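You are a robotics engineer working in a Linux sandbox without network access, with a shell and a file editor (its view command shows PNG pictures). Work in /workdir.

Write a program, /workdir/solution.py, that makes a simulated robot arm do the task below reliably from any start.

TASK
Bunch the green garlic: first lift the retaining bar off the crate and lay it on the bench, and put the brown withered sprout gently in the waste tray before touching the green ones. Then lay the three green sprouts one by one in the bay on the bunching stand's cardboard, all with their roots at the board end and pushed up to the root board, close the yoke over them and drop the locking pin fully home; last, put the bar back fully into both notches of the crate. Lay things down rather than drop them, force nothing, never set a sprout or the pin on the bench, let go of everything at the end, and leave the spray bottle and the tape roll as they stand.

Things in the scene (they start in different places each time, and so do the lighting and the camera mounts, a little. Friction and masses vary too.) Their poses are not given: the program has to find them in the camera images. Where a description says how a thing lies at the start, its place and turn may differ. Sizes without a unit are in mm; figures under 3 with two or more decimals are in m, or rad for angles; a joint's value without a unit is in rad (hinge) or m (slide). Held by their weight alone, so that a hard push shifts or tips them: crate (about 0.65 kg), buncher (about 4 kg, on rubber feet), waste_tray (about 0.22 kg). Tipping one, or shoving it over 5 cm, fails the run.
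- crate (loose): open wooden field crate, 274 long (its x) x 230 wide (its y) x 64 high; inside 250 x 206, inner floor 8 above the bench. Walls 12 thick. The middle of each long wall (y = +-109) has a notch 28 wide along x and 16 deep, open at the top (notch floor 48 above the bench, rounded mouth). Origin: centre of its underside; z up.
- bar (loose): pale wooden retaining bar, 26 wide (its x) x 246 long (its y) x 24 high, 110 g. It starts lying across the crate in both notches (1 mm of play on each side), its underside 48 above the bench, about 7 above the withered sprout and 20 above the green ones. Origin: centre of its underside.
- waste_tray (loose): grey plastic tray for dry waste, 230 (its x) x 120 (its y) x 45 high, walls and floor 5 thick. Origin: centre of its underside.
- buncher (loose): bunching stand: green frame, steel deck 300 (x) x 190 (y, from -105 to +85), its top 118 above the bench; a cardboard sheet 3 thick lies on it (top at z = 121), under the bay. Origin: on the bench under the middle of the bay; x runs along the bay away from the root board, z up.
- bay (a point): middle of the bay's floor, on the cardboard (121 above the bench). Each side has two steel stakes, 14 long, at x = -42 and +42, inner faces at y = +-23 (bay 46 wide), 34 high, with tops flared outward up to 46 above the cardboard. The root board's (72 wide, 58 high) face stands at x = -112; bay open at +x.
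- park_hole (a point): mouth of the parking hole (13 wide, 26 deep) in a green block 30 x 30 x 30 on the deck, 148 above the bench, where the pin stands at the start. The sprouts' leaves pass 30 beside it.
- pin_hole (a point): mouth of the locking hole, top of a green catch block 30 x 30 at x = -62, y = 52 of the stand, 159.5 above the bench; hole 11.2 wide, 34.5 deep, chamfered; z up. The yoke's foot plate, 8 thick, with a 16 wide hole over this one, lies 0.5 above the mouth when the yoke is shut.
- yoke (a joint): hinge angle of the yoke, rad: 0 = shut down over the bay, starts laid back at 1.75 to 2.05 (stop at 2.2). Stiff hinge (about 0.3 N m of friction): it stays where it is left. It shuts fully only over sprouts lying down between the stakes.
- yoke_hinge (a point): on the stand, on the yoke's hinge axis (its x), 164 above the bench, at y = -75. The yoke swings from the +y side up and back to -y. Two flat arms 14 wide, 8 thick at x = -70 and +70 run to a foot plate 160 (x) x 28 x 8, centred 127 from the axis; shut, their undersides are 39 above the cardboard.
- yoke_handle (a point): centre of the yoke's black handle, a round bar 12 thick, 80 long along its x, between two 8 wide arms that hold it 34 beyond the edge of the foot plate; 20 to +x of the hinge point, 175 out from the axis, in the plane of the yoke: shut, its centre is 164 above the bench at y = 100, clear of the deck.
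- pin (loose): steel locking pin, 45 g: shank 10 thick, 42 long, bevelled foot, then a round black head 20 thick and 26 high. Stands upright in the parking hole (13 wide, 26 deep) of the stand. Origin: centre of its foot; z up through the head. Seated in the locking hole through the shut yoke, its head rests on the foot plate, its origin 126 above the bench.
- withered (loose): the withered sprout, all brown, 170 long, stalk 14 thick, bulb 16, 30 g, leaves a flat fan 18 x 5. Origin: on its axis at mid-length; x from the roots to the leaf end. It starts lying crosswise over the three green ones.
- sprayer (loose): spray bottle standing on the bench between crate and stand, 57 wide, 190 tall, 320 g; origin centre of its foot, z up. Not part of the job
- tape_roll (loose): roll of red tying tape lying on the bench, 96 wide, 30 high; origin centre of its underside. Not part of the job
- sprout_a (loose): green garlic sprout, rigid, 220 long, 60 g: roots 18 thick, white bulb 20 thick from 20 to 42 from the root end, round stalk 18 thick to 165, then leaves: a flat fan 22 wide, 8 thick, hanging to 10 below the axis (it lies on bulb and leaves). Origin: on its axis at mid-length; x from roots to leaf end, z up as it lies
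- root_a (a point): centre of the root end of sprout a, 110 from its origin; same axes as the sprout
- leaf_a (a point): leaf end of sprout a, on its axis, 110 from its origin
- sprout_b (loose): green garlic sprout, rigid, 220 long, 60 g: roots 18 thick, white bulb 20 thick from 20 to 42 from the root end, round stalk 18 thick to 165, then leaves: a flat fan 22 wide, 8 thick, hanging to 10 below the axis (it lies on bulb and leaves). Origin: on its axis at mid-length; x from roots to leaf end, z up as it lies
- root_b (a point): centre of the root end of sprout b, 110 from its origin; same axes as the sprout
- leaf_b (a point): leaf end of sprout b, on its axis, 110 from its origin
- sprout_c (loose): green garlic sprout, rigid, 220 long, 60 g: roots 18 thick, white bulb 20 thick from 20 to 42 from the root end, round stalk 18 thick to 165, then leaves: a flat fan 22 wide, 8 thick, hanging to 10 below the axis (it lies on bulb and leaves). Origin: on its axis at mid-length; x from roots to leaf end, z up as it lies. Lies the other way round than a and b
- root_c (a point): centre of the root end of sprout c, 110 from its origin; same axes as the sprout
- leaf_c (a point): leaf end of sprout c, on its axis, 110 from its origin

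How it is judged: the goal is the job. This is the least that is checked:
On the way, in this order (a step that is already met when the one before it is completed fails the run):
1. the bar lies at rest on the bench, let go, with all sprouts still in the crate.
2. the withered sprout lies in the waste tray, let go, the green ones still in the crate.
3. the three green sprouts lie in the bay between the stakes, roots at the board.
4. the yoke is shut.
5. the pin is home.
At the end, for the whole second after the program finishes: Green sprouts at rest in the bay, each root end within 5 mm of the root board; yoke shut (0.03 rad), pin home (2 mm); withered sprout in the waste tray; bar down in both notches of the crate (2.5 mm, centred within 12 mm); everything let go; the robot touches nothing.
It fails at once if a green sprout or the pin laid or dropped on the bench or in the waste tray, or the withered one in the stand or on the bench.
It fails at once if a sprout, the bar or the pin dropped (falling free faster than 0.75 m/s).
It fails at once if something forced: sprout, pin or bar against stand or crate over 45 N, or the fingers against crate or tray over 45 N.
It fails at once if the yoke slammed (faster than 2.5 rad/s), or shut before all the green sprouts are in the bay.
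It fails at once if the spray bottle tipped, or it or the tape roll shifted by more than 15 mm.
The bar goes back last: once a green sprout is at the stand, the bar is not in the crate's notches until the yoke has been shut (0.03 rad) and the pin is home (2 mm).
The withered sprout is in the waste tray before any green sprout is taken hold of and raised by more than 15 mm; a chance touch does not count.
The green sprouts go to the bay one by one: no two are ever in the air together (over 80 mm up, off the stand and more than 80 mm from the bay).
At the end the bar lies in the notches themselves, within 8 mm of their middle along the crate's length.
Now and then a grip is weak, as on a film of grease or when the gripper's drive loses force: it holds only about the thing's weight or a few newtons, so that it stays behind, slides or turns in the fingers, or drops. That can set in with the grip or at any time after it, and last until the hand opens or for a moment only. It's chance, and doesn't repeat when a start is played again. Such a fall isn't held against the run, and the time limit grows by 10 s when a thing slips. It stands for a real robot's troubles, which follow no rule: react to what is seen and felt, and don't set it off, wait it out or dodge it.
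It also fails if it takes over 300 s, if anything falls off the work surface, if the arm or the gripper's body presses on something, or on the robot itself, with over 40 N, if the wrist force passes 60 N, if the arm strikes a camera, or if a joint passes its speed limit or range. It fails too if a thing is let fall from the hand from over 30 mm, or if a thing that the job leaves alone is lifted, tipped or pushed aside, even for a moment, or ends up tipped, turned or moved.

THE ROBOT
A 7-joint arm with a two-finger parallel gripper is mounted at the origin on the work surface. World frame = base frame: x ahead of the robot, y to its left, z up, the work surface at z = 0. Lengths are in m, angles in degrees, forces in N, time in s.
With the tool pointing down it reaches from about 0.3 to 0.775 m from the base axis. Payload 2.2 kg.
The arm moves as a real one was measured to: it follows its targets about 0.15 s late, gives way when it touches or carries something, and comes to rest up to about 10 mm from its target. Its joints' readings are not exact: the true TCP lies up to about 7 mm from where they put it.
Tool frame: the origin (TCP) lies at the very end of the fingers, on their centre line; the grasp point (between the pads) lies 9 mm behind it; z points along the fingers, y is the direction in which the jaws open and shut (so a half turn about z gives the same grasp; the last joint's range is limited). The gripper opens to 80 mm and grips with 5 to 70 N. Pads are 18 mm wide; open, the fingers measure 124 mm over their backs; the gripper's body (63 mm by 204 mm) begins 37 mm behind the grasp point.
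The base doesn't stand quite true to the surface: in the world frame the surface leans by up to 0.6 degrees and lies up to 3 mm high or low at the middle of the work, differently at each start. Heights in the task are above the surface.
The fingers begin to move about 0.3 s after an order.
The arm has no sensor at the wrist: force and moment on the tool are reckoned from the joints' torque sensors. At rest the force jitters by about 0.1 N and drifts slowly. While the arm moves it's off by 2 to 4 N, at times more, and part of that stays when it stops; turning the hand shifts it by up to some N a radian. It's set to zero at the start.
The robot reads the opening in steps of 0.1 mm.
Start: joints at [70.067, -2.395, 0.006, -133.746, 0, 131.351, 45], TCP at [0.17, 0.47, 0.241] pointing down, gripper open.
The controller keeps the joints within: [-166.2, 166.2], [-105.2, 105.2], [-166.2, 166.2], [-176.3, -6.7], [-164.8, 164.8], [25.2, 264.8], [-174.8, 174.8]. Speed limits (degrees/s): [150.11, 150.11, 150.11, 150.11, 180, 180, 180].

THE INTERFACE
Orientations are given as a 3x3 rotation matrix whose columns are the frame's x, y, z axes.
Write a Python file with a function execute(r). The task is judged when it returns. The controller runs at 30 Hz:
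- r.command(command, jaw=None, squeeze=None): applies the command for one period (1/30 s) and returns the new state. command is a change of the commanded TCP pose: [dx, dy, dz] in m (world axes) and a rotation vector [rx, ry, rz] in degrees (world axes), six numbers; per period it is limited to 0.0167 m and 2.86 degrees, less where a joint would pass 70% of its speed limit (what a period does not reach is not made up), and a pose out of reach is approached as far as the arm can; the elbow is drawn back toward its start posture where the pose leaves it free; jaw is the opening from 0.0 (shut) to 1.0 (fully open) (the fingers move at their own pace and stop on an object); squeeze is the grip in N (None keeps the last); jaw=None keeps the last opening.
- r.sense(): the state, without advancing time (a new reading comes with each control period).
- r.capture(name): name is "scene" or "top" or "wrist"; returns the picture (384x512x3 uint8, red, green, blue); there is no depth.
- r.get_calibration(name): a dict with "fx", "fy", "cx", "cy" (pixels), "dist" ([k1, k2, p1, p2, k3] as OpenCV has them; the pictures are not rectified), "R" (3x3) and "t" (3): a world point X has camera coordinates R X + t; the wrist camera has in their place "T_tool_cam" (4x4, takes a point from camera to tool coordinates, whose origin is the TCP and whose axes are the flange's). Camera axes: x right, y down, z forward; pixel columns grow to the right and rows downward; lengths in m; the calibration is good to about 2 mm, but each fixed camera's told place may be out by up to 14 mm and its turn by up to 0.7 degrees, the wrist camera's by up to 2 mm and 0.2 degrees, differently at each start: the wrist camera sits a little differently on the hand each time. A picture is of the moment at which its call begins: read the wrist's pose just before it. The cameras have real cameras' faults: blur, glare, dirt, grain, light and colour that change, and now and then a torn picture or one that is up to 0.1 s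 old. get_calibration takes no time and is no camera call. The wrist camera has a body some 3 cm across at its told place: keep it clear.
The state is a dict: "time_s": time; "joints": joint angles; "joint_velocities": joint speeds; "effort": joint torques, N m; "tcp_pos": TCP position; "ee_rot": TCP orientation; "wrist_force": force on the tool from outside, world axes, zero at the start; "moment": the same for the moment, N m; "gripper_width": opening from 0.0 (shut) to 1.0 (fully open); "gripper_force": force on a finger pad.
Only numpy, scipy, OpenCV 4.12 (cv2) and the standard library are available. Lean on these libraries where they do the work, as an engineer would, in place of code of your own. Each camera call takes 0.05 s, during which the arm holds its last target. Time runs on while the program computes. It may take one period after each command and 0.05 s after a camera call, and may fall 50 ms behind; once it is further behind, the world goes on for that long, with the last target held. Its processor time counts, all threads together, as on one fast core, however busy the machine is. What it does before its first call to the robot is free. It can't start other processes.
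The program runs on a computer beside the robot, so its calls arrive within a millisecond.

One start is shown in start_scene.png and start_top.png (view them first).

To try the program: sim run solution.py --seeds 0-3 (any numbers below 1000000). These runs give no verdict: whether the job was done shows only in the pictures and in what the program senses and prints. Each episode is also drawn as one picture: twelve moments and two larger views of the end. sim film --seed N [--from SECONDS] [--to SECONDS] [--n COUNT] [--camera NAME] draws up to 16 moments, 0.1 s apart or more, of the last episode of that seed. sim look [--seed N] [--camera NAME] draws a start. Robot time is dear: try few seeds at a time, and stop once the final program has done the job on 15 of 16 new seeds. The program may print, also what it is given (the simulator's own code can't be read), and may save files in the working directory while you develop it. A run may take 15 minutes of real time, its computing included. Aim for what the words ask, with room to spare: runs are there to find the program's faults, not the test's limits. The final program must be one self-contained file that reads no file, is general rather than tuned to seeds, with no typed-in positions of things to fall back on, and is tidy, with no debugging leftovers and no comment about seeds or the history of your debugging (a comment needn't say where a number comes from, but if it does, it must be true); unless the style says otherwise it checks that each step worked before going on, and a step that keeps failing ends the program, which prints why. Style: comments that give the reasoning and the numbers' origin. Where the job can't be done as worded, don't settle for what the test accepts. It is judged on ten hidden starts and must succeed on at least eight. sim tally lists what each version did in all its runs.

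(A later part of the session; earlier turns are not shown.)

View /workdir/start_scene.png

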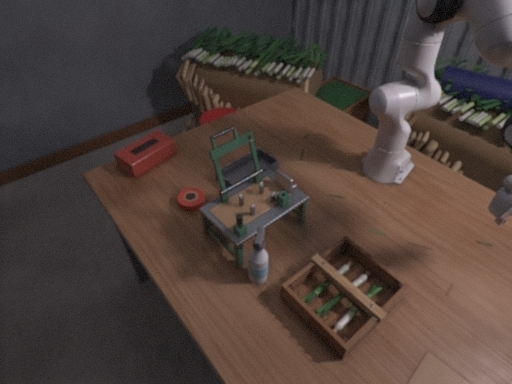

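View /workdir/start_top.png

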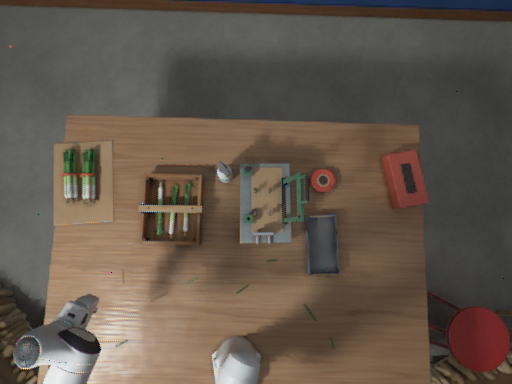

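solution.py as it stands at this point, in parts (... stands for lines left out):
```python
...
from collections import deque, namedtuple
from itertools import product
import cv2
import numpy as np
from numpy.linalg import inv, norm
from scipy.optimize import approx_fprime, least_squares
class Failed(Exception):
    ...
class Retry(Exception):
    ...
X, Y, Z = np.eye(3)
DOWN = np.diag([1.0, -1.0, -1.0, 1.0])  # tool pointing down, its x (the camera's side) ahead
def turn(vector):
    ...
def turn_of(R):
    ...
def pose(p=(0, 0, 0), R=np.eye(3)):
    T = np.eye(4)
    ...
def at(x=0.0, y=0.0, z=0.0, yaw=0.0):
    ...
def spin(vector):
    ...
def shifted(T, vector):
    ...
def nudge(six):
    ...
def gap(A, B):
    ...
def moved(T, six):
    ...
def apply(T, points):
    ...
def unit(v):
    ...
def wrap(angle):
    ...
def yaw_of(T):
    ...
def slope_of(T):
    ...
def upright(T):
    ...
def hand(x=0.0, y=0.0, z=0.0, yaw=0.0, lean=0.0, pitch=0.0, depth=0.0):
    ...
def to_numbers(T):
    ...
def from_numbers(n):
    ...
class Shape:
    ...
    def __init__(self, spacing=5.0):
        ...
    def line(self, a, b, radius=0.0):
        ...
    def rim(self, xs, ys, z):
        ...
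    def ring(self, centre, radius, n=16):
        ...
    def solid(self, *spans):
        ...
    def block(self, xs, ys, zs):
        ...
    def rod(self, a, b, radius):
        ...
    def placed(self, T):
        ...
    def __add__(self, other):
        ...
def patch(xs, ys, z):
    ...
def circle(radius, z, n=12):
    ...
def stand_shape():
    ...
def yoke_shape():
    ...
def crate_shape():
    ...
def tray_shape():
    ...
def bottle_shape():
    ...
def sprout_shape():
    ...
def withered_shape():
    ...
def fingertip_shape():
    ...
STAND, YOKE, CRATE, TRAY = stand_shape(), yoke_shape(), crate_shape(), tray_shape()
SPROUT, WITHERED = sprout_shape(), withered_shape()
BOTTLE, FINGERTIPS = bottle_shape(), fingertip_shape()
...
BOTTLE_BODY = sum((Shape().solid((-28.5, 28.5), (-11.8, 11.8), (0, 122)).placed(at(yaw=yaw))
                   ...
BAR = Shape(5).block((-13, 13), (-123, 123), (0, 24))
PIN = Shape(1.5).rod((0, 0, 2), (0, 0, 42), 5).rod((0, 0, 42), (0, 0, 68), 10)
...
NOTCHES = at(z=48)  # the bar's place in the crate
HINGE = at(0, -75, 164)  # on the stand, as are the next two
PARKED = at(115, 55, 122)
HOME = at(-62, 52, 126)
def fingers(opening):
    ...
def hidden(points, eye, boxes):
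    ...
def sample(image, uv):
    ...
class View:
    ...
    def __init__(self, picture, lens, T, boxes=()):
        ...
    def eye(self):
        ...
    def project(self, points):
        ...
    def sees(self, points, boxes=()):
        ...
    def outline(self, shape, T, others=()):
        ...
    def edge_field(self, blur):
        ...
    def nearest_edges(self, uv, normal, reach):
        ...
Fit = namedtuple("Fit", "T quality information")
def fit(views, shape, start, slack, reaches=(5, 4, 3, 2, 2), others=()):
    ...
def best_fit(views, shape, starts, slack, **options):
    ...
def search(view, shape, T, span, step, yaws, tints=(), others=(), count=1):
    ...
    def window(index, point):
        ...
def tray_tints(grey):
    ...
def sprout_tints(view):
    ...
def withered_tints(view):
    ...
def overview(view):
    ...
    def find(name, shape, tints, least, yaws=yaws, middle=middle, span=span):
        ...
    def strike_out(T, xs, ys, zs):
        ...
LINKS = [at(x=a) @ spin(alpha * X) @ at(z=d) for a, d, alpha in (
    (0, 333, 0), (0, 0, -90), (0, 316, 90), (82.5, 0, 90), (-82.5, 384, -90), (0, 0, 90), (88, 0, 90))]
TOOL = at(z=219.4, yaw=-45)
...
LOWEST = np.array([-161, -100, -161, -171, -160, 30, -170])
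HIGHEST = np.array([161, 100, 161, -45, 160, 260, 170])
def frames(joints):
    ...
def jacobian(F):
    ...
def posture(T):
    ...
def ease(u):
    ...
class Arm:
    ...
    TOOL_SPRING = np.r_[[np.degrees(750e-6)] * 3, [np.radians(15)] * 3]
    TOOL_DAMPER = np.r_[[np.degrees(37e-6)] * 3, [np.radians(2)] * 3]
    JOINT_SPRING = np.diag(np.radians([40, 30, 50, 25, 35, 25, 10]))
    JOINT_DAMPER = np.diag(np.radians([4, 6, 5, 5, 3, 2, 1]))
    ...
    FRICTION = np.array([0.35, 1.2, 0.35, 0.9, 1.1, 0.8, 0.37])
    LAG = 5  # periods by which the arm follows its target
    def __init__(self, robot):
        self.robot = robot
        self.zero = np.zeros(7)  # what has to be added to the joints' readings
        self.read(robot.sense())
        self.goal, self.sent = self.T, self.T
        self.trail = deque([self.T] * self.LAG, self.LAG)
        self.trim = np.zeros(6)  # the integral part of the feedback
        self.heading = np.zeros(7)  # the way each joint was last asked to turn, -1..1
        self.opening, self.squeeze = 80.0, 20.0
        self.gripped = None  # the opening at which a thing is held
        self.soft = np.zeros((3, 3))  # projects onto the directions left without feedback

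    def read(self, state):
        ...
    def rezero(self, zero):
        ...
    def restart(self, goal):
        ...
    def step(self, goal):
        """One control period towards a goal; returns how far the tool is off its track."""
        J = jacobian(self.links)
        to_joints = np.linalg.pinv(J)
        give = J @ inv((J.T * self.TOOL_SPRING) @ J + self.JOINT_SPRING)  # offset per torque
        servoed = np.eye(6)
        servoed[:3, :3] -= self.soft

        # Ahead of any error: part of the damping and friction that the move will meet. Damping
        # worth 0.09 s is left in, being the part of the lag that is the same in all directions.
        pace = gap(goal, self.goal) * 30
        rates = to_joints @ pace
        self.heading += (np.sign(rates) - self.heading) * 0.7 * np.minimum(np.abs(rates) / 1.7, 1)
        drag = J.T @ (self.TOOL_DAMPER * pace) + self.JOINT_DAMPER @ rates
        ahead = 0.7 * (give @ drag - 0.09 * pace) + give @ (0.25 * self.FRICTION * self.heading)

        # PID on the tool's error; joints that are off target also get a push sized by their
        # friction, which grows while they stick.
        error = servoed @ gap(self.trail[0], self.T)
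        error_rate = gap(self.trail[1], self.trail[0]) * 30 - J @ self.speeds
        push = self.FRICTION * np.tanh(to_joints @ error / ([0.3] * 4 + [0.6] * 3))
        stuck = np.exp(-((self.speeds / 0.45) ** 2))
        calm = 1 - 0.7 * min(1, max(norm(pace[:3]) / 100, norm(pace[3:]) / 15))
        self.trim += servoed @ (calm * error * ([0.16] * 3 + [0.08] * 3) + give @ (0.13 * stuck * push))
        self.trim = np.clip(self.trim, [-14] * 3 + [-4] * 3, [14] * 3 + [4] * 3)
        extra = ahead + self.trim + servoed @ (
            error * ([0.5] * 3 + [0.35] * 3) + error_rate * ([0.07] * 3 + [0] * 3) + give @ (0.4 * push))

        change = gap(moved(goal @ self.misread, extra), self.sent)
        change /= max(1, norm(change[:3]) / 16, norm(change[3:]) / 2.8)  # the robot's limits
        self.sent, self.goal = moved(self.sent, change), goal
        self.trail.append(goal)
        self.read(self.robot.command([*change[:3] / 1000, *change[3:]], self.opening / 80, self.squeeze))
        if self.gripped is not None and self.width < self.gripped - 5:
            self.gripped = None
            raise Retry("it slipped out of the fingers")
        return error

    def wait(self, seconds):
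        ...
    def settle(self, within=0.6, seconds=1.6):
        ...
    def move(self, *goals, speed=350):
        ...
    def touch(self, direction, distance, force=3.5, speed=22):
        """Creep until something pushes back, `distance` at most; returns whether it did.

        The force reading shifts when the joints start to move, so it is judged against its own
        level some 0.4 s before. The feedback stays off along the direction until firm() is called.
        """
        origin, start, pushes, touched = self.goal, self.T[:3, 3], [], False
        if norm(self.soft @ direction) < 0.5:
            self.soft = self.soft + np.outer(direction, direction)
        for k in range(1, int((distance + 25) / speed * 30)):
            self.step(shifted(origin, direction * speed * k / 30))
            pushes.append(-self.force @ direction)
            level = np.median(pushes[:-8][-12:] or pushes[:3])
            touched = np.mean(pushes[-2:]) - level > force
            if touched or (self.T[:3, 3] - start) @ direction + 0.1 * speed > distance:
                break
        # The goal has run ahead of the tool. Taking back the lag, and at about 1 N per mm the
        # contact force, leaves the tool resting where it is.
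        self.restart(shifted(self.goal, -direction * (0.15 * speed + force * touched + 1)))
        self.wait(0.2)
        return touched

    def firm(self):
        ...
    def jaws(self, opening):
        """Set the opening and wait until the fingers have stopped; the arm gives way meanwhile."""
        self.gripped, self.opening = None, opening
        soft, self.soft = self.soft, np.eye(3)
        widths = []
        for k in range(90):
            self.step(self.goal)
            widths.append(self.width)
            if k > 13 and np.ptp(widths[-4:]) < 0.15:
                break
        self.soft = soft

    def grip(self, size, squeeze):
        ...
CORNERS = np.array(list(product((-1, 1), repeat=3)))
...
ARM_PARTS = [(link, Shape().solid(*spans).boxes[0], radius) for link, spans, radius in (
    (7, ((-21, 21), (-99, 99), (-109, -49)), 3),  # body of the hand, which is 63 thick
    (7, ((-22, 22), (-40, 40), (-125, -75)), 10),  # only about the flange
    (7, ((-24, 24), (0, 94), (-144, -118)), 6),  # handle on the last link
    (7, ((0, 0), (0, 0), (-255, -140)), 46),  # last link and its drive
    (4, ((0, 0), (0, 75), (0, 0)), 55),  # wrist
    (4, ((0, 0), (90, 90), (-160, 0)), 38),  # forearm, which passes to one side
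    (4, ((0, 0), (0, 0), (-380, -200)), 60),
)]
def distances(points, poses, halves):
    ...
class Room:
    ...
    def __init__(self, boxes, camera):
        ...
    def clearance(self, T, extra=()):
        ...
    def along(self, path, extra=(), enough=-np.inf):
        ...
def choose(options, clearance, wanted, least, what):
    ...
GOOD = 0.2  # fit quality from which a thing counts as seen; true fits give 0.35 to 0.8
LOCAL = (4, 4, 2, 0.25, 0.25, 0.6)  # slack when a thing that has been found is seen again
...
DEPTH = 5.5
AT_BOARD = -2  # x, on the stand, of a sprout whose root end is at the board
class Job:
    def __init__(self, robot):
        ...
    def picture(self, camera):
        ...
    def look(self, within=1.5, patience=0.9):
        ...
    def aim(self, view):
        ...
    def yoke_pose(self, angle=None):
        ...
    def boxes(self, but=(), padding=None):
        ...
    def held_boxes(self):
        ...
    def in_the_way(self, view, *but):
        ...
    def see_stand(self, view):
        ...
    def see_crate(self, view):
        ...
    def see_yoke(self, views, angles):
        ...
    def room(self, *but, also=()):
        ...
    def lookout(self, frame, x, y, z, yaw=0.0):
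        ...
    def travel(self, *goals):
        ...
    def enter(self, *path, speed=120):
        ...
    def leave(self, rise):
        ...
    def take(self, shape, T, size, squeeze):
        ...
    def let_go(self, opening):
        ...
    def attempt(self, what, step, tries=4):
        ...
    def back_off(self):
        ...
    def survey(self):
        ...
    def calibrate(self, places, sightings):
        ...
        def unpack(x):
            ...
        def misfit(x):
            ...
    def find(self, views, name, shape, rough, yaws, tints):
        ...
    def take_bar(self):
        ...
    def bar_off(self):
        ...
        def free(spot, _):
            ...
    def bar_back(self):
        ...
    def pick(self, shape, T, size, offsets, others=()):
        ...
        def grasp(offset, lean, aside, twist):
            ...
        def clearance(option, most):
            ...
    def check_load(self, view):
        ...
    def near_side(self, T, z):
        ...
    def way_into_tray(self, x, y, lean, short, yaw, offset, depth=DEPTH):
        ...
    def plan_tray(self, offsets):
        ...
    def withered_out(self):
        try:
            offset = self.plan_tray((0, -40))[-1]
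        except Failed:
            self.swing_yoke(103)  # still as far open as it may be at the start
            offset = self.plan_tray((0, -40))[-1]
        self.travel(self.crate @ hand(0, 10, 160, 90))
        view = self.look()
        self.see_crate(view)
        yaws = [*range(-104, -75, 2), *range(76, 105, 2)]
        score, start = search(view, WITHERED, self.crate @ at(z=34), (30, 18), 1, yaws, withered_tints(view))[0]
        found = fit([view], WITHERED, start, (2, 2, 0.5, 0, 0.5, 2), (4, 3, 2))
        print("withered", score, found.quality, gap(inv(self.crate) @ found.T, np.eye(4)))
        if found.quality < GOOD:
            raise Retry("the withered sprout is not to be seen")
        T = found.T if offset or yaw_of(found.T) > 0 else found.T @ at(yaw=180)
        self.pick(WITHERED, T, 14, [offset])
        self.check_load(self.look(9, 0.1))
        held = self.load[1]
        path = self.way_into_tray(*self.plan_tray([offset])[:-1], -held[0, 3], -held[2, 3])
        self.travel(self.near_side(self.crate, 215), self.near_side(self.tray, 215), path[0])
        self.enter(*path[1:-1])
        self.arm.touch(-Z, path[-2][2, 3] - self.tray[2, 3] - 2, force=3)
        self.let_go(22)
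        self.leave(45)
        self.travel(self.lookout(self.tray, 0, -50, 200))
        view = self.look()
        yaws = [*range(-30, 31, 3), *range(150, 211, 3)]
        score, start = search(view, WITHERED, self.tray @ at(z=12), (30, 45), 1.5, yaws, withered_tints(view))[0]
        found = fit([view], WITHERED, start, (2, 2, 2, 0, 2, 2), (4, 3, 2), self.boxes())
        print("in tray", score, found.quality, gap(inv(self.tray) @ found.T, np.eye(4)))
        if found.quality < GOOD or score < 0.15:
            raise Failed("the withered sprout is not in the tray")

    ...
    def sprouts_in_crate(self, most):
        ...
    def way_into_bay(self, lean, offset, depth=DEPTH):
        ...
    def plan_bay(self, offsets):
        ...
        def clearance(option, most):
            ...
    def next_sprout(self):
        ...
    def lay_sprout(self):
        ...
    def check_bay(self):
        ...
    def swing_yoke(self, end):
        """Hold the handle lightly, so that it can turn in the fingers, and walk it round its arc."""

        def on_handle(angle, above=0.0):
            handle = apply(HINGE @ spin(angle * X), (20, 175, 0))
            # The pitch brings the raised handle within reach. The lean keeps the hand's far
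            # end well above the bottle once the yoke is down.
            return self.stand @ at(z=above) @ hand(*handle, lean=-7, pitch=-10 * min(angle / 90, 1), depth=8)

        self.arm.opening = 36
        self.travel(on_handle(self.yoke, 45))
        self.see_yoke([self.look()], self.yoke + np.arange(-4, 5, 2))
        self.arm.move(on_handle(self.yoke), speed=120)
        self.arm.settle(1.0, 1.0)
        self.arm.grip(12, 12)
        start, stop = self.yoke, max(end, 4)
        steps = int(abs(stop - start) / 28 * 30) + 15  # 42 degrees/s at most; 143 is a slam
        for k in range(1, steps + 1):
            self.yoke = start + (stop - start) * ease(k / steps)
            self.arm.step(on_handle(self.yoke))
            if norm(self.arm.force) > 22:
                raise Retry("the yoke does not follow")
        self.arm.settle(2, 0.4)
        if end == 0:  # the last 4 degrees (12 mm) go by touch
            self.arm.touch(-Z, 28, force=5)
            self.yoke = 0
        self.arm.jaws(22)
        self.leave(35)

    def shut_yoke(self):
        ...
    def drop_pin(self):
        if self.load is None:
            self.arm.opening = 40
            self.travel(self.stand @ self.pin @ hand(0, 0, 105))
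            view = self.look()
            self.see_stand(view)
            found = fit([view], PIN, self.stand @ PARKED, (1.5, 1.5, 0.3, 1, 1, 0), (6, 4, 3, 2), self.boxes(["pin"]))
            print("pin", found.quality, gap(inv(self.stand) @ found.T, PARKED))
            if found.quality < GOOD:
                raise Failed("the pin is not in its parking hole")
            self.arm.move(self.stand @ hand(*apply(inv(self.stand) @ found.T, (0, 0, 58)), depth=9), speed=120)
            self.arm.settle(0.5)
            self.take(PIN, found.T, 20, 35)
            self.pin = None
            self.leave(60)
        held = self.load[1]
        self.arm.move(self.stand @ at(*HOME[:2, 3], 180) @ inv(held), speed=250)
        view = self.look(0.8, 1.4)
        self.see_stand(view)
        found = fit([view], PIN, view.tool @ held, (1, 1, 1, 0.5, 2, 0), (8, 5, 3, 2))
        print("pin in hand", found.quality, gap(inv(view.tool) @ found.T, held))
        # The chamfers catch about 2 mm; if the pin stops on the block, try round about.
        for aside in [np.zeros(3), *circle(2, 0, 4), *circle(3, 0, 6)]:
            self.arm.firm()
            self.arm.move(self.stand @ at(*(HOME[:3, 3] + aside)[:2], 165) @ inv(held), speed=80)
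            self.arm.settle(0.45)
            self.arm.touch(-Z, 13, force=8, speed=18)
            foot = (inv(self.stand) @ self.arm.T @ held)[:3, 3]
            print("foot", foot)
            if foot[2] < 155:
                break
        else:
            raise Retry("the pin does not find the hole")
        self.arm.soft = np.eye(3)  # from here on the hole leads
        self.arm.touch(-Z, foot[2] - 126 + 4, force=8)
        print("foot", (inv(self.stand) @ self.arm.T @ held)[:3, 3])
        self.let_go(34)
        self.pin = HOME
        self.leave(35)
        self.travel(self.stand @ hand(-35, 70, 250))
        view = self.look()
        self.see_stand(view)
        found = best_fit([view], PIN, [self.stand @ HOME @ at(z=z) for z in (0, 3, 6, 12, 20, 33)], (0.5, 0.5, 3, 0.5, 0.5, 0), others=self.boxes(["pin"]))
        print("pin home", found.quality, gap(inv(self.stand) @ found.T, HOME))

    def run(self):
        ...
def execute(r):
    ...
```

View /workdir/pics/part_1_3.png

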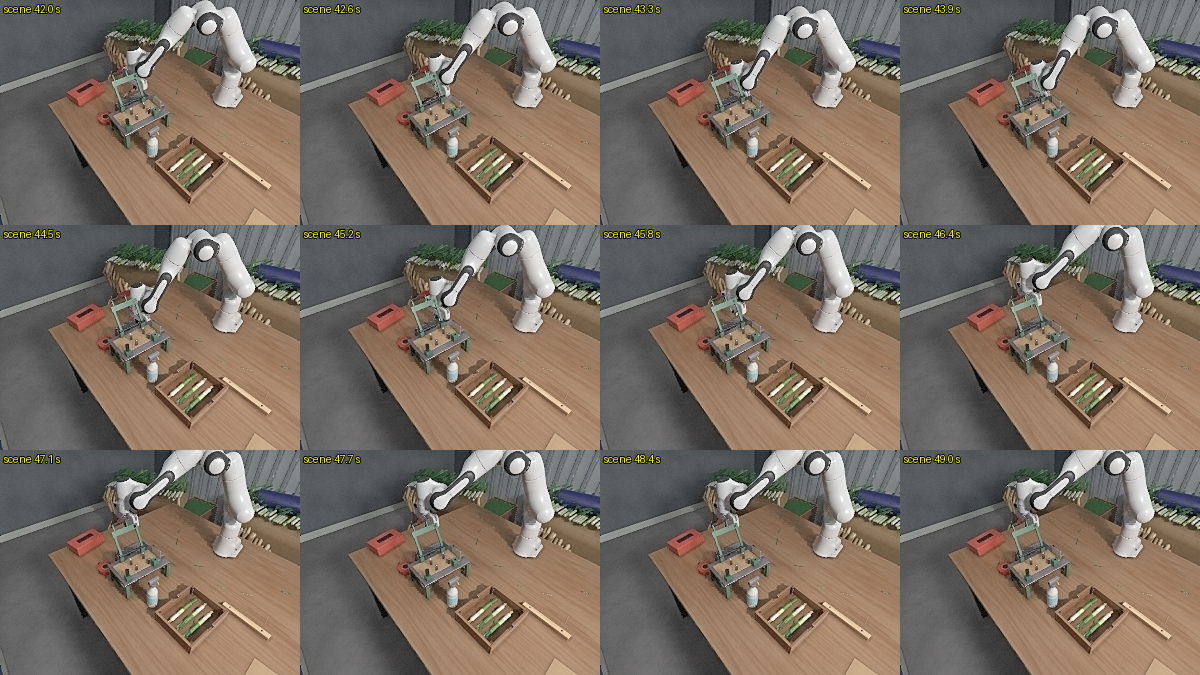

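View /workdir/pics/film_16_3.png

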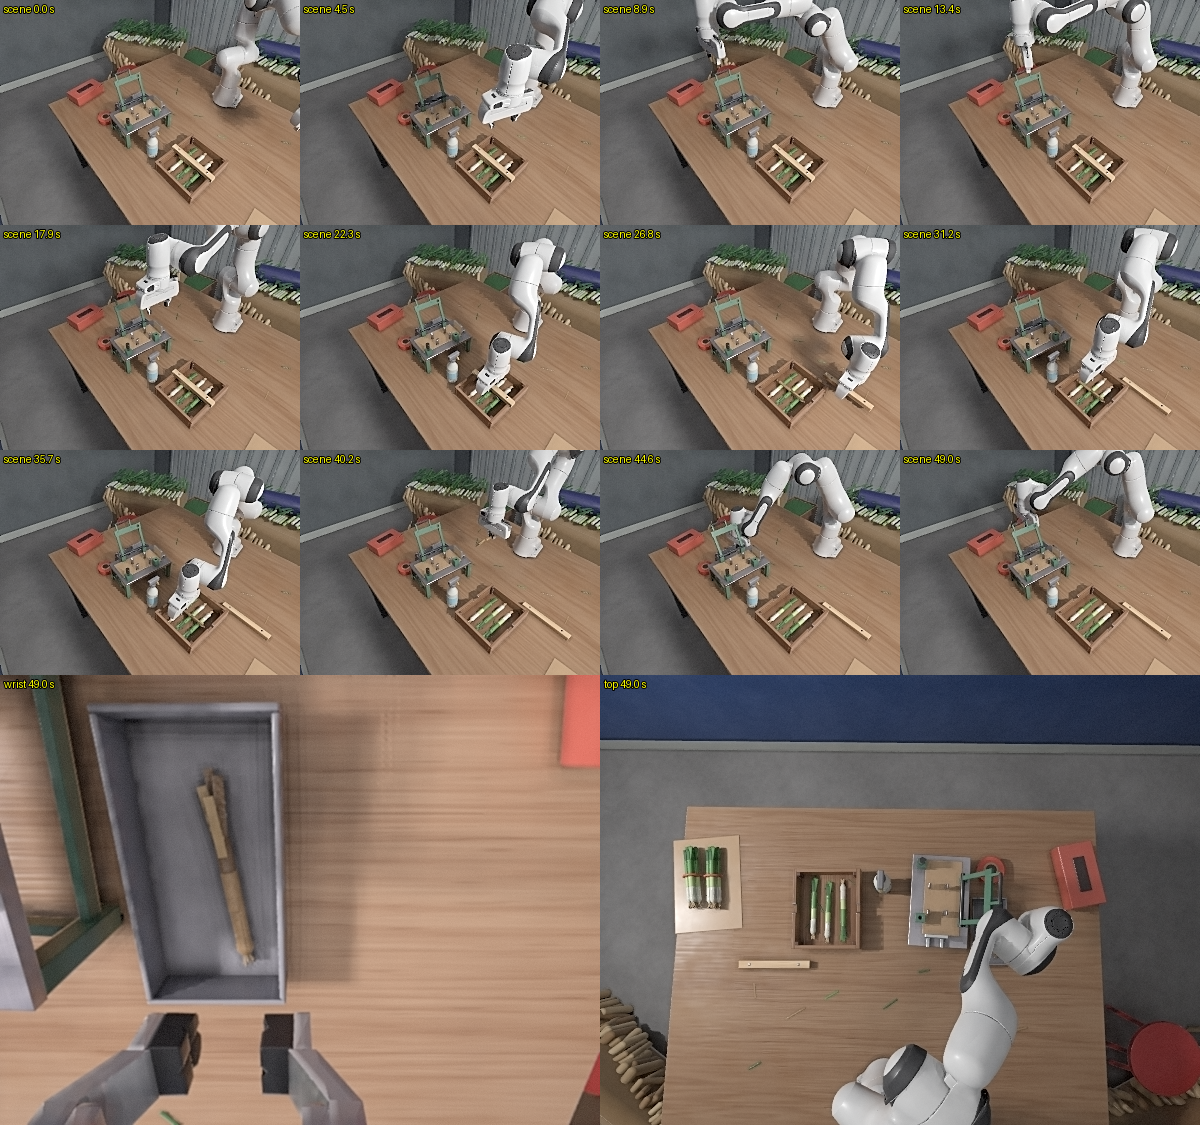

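```bash
cd /workdir; cat > dev/ed.py <<'E'
s=open('/workdir/solution.py').read()
def rep(a,b):
    global s
    assert s.count(a)==1,(s.count(a),a); s=s.replace(a,b)
def between(a,b,new):
    global s
    assert s.count(a)==1,(s.count(a),a)
    i=s.index(a);j=s.index(b,i); s=s[:i]+new+s[j:]
def save(): open('/workdir/solution.py','w').write(s)
E
python3 - <<'E'
exec(open('dev/ed.py').read())
rep("""        extra = ahead + self.trim + servoed @ (
            error * ([0.5] * 3 + [0.35] * 3) + error_rate * ([0.07] * 3 + [0] * 3) + give @ (0.4 * push))
""","""        self.pull = servoed @ (error * ([0.5] * 3 + [0.35] * 3) + give @ (0.4 * push))
        extra = ahead + self.trim + self.pull + servoed @ (error_rate * ([0.07] * 3 + [0] * 3))
""")
rep("        self.trim = np.zeros(6)  # the integral part of the feedback\n","        self.trim, self.pull = np.zeros(6), np.zeros(6)  # integral and proportional feedback\n")
rep("""        if norm(self.soft @ direction) < 0.5:
            self.soft = self.soft + np.outer(direction, direction)
""","        self.soften(direction)\n")
rep("""        self.restart(shifted(self.goal, -direction * (0.15 * speed + force * touched + 1)))
        self.wait(0.2)
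        return touched
""","""        self.restart(shifted(self.goal, -direction * (0.1 * speed + force * touched)))
        self.wait(0.2)
        return touched

    def soften(self, *directions):
        \"\"\"Turn the feedback off along directions in which something is about to be touched.\"\"\"
        for direction in directions:
            new = direction - self.soft @ direction
            if norm(new) > 0.5:
                self.soft = self.soft + np.outer(unit(new), unit(new))
        self.trim[:3] += self.soft @ self.pull[:3]
        self.pull[:3] -= self.soft @ self.pull[:3]
""")
rep("""        soft, self.soft = self.soft, np.eye(3)
        widths = []""","""        self.soften(self.T[:3, 1])
        widths = []""")
rep("        self.soft = soft\n","")
rep("the arm gives way meanwhile.","the arm gives way to them.")
rep("self.arm.soft = np.eye(3)  # from","self.arm.soften(X, Y)  # from")
rep("        self.arm.grip(12, 12)\n","        self.arm.grip(12, 12)\n        self.arm.firm()\n")
rep("        self.enter(*path[1:-1])\n        self.arm.touch","        self.enter(*path[1:-1], speed=100)\n        self.arm.settle(2, 0.4)\n        self.arm.touch")
rep("if found.quality < GOOD or score < 0.15:","if found.quality < 1.5 * GOOD:")
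save()
E
time sim run dev/rec.py --seeds 3;python3 dev/show.py 62333 t | awk '$1>29' | grep -v "move the arm n=1\|check_load"
```

```text
seed 3: ran (166.92 s, 6.95 s of it while the program computed)
  peaks (forces smoothed over 0.04 s; joint_speed as a share of its limit): {'wrist_N': 11.87, 'joint_speed': 0.49}
  printed:
     29.6 s  done: lay the bar on the bench
    withered 0.3202410042285919 0.5608230795676844 [ 5.21 -2.15 34.   -0.03  0.03 92.8 ]
    load [ 1.57 -0.34 -2.38  0.    0.49 -0.43] 0.4
    in tray 0.12268215417861938 0.7855145231808425 [-13.18 -11.54  11.98  -0.03   0.63   6.06]
     49.3 s  done: put the withered sprout in the tray
    sprout 1.26 0.78 [-10.76   1.94  17.98   0.     0.02  -1.19]
    sprout 1.25 0.78 [  -1.06  -51.37   18.02    0.04    0.   -178.61]
    sprout 1.22 0.79 [ 3.39 52.62 18.01 -0.    0.01 -0.83]
    load [-0.33 -0.31 -0.07  0.   -0.3  -0.24] 0.7
    load [-0.9  -0.44  0.26  0.   -0.41 -0.32] 0.73
    bay 1.4 0.71 [ -3.72 -11.41 130.7    0.    -0.19  -0.04] left [ -4.5  -13.25 133.53]
     73.4 s  done: lay the first green sprout in the bay
    sprout 1.26 0.77 [-10.8    1.76  17.98   0.     0.02  -1.2 ]
    sprout 1.24 0.79 [  -0.71  -51.45   18.      0.01    0.   -178.74]
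    load [-1.59 -0.32  0.24 -0.   -1.1  -0.19] 0.61
    load [-1.54 -0.46  0.27 -0.   -0.68 -0.25] 0.74
    bay 1.24 0.72 [ -4.9   10.06 130.92   0.     0.    -0.05] left [ -3.81  12.11 136.91]
     99.7 s  done: lay the second green sprout in the bay
    sprout 1.26 0.78 [-10.89   1.74  17.98   0.     0.01  -1.2 ]
    load [-1.11 -0.27  0.76  0.09 -3.3  -1.07] 0.73
    load [-1.59 -0.27  0.84  0.1  -3.3  -1.09] 0.67
    bay 1.06 0.52 [ -4.62   0.12 143.8   -0.    -0.17  -0.32] left [ -3.4   -0.42 149.13]
    120.0 s  done: lay the third green sprout in the bay
    yoke -0.08568508724105654
    132.9 s  done: shut the yoke
    pin 0.41522850931290833 [ 0.34  0.25 -0.07 -0.26 -0.03  0.  ]
    pin in hand 0.4289430321877608 [ 0.17 -0.33  0.91  0.21  1.33 -0.  ]
    foot [-62.2   51.97 149.62]
    foot [-62.02  51.8  125.53]
    pin home 0.5080256777093742 [ 0.05  0.22 -0.99 -0.14  0.01 -0.  ]
    148.7 s  done: put the pin home
    bar [  -0.44 -109.98   40.1     0.12  107.97   44.68]
    165.4 s  done: put the bar back
    rec 62333 zero [ 0.   -0.42 -0.77 -0.82  1.17  0.21  1.24] yoke 0
seed 3 drawn, picture: /workdir/pics/film_17_3.png
1 run
  29.6     choose reach into the tray n=31 room=0.2/0 cpu=0.30 (-13, -12, 0, 0, 6, -40)
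  31.8   fit see_crate #9 q=0.44 d=[-0.6  1.2  1.  -0.1 -0.   0.2] p=[575.1 196.1   0. ]
  31.8   fit withered_out #9 q=0.56 d=[-0.2 -0.2 -0.   0.   0.   0.8] p=[580.  194.1  34.1]
  31.8     choose grip a sprout n=1 room=18.5/3 cpu=0.02 (-40, 0, 0, 0)
  35.4 touch 1.2s (array([-0., -0., -1.]), np.float64(17.3895457121688)) False w=28.0 stand[-35.8 325.9  29.6] crate[  7.3 -41.9  27.9]
  36.0 grip 0.6s (14, 30) None w=13.1 stand[-33.6 326.3  30.7] crate[  9.5 -41.7  29.1]
  37.5     choose reach into the tray n=12 room=0.2/0 cpu=0.16 (-13, -12, 0, 0, 6, -40)
  45.0 touch 1.3s (array([-0., -0., -1.]), np.float64(16.642846602097688)) True w=13.1 stand[-121.3 -215.9    6.5] crate[-133.4 -572.     3.9]
  47.2     choose move the arm n=2 room=3.1/2 cpu=0.04 3
  49.3   fit withered_out #11 q=0.79 d=[ 0.4  0.4 -0.  -0.   0.6  0.1] p=[ 483.  -372.2   10.4]
  49.3     choose move the arm n=5 room=3.1/2 cpu=0.26 4
  54.9   fit see_crate #12 q=0.47 d=[-0.2  0.6 -0.6 -0.2 -0.2  0. ] p=[575.  196.7  -0.6]
  54.9   fit sprouts_in_crate #12 q=0.78 d=[ 1.2 -0.  -0.  -0.   0.   0.8] p=[564.  198.7  17.3]
  54.9   fit sprouts_in_crate #12 q=0.78 d=[ 1.1  1.3  0.  -0.   0.  -0.6] p=[573.8 145.4  17.8]
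  54.9   fit sprouts_in_crate #12 q=0.79 d=[-0.6 -1.4  0.  -0.   0.  -0.8] p=[577.9 249.4  17.1]
  54.9     choose lay a sprout in the bay n=1 room=6.0/2 cpu=0.04 (13, -2)
  54.9     choose grip a sprout n=10 room=3.3/3 cpu=0.09 (-2, -9, 0, 0)
  58.8 touch 1.2s (array([-0., -0., -1.]), np.float64(17.41439760895933)) False w=32.0 stand[-51.6 420.9  14.1] crate[ 1.6 53.7 13.4]
  59.4 grip 0.6s (18, 30) None w=17.1 stand[-51.6 421.6  13.7] crate[ 1.7 54.4 13. ]
  61.0     choose lay a sprout in the bay n=1 room=6.3/2 cpu=0.03 (13, np.float64(-1.7367701387141778))
  65.5   fit see_stand #14 q=0.56 d=[ 5.   0.8 -0.3  0.3  0.2  1.3] p=[ 590.8 -173.3   -1.2]
  68.9 touch 1.4s (array([-1. ,  0.1, -0. ]), 13) True w=17.1 stand[ -5.9 -12.6 134.6] crate[   8.7 -383.5  131. ]
  69.7 touch 0.7s (array([-0., -0., -1.]), np.float64(15.0)) True w=17.1 stand[ -5.7 -14.4 129.3] crate[   8.7 -385.2  125.7]
  73.4   fit see_stand #15 q=0.58 d=[ 1.1 -0.   1.  -0.1 -0.3  0.4] p=[ 592.  -173.4   -0.2]
  73.4   fit check_bay #15 q=0.71 d=[ 0.3 -0.2 -0.3  0.  -0.2 -0. ] p=[ 586.  -184.8  130.4]
  76.2   fit see_crate #16 q=0.50 d=[-1.3  0.6  0.4 -0.1 -0.  -0.1] p=[575.2 197.3  -0.2]
  76.2   fit sprouts_in_crate #16 q=0.77 d=[ 1.2 -0.2 -0.  -0.   0.   0.8] p=[564.1 199.2  17.6]
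  76.2   fit sprouts_in_crate #16 q=0.79 d=[ 0.7  1.4 -0.  -0.   0.   1.3] p=[574.3 146.   18.3]
  76.2     choose lay a sprout in the bay n=1 room=8.1/2 cpu=0.02 (18, -2)
  76.2     choose grip a sprout n=16 room=5.5/3 cpu=0.11 (-2, -12, 0, 0)
  82.8 touch 1.2s (array([-0., -0., -1.]), np.float64(17.5701379223803)) False w=32.0 stand[-37.7 316.5  14.1] crate[  1.1 -52.5  14. ]
  83.4 grip 0.6s (18, 30) None w=17.1 stand[-37.1 317.1  13.8] crate[  1.7 -52.   13.7]
  85.0     choose lay a sprout in the bay n=1 room=7.8/2 cpu=0.03 (18, np.float64(-2.3802102687889146))
  92.0   fit see_stand #18 q=0.55 d=[ 0.5  0.4  1.3  0.1 -0.1  0.1] p=[ 592.5 -173.     1.1]
  94.9 touch 0.9s (array([-1. ,  0.1, -0. ]), 13) True w=17.1 stand[ -6.7  11.  142. ] crate[  11.  -360.8  139.5]
  96.1 touch 1.2s (array([-0., -0., -1.]), np.float64(17.0)) True w=17.1 stand[ -6.7  10.3 132. ] crate[  10.9 -361.4  129.5]
  99.7   fit see_stand #19 q=0.57 d=[-0.5 -0.7 -0.8 -0.1 -0.  -0.1] p=[ 592.  -173.7    0.3]
  99.7   fit check_bay #19 q=0.72 d=[ 0.1 -0.1 -0.1  0.   0.  -0. ] p=[ 586.  -163.6  131.2]
 102.0   fit see_crate #20 q=0.52 d=[-1.  -0.5 -0.1 -0.1 -0.   0.1] p=[575.7 196.8  -0.2]
 102.0   fit sprouts_in_crate #20 q=0.78 d=[ 1.1 -0.2 -0.  -0.   0.   0.8] p=[564.5 198.7  17.5]
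 102.0     choose lay a sprout in the bay n=1 room=17.2/2 cpu=0.02 (6, -2)
 102.0     choose grip a sprout n=13 room=3.7/3 cpu=0.06 (-2, -6, 7, 0)
 106.0 touch 1.2s (array([-0., -0., -1.]), np.float64(17.502148827147877)) False w=46.1 stand[-56.3 376.7  10.7] crate[-13.6   9.1  11.9]
 106.8 grip 0.8s (18, 30) None w=17.1 stand[-55.3 377.9  11.1] crate[-12.6  10.2  12.3]
 108.3     choose lay a sprout in the bay n=1 room=17.2/2 cpu=0.03 (6, np.float64(-1.8379890221494861))
 112.8   fit see_stand #22 q=0.62 d=[-0.1  0.3 -0.1  0.   0.1  0.1] p=[ 591.9 -173.4    0.3]
 115.6 touch 0.9s (array([-1. ,  0.1, -0. ]), 13) True w=17.1 stand[ -5.5  -1.  149.5] crate[  10.  -372.8  145.7]
 116.4 touch 0.8s (array([-0., -0., -1.]), np.float64(17.0)) True w=17.1 stand[ -5.5  -1.3 142.2] crate[  10.  -373.1  138.4]
 120.0   fit see_stand #23 q=0.57 d=[-0.1 -0.4 -0.4 -0.1 -0.  -0.1] p=[ 591.8 -173.8   -0.1]
 120.0   fit check_bay #23 q=0.52 d=[ 0.4 -0.5 -0.2 -0.  -0.2  0.7] p=[ 585.4 -173.5  143.6]
 120.0     choose move the arm n=2 room=17.3/15 cpu=0.04 3
 122.7   fit see_yoke #24 q=0.62 d=[ 0.4 -0.2  0.2 -0.4 -0.  -0. ] p=[ 585.1 -248.9  163.4]
 124.8 grip 0.7s (12, 12) None w=11.5 stand[  22.  -151.3  313.1] crate[  26.9 -526.9  307.1]
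 130.3 touch 0.8s (array([-0., -0., -1.]), 28) True w=11.5 stand[ 19.2 100.7 159.3] crate[  41.8 -273.5  156.3]
 132.9   fit see_stand #25 q=0.60 d=[-0.  -0.1 -0.1 -0.1  0.1 -0. ] p=[ 591.7 -173.9   -0.2]
 132.9   fit see_yoke #25 q=0.61 d=[-0.  -0.1 -0.  -4.1  0.   0. ] p=[ 584.8 -248.7  163.7]
 134.9   fit see_stand #26 q=0.59 d=[ 0.4 -0.3  1.5 -0.3  0.2  0.3] p=[ 592.1 -174.3    1.3]
 134.9   fit drop_pin #26 q=0.42 d=[ 0.3  0.3 -0.1 -0.3 -0.   0. ] p=[ 710.  -125.8  123.7]
 137.1 grip 0.7s (20, 35) None w=18.0 stand[115.3  55.3 171.2] crate[ 135.5 -324.6  167.6]
 140.7   fit see_stand #27 q=0.55 d=[-0.8  1.  -2.2  0.5 -0.2 -0.3] p=[ 591.4 -173.2   -0.9]
 140.7   fit drop_pin #27 q=0.43 d=[ 0.2  0.3 -0.9  0.2 -1.3  0. ] p=[ 533.5 -116.9  180. ]
 144.1 touch 1.3s (array([-0., -0., -1.]), 13) False w=18.0 stand[-62.   51.9 198.9] crate[ -42.5 -316.4  195. ]
 146.0 touch 2.0s (array([-0., -0., -1.]), np.float64(27.620965479333847)) True w=18.0 stand[-62.1  51.8 174.8] crate[ -42.8 -316.2  170.9]
 148.7   fit see_stand #28 q=0.55 d=[ 0.8 -0.6  0.3 -0.1 -0.2  0.1] p=[ 592.1 -173.9   -0.6]
 148.7   fit drop_pin #28 q=0.51 d=[ 0.1  0.2 -1.  -0.1  0.  -0. ] p=[ 532.1 -117.8  123.6]
 152.2   fit take_bar #29 q=0.76 d=[-0.8 -3.1 -3.6  0.   0.3 -0.1] p=[385.8 373.7  -7.6]
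 155.2 grip 0.7s (26, 35) None w=25.6 stand[-243.6  532.3    5.3] crate[-190.   177.3    7.4]
 156.0     choose move the arm n=2 room=21.4/15 cpu=0.06 3
 158.3   fit see_crate #30 q=0.51 d=[ 0.  -0.3  0.3  0.2  0.1 -0. ] p=[575.7 196.5   0.1]
 162.4 touch 1.6s (array([-0., -0., -1.]), 27) False w=25.6 stand[-41.7 369.   54.2] crate[-0.2  0.  53.7]
 165.4   fit see_crate #31 q=0.56 d=[-0.2  1.1 -0.2  0.   0.  -0. ] p=[575.5 196.1  -0.1]
 165.4   fit bar_back #31 q=0.84 d=[-0.2 -1.  -5.6  1.2  0.6 -0.1] p=[574.8 195.4  42.3]
settles [0.9 0.9 0.9 0.9 0.4 0.3 0.9 1.3 0.4 0.8 0.1 0.4 0.8 0.9 0.8 0.1 0.9 0.5 0.9 0.9 0.9 0.1 0.9 0.8 0.8 0.4 0.9 0.1 0.9 0.8 0.9 0.9 0.8 0.2 0.4 0.9 0.7 1.4 1.6 0.6 0.9 1.3 0.4 1.6 0.7]

real	4m8.180s
user	0m0.034s
sys	0m0.011s
```

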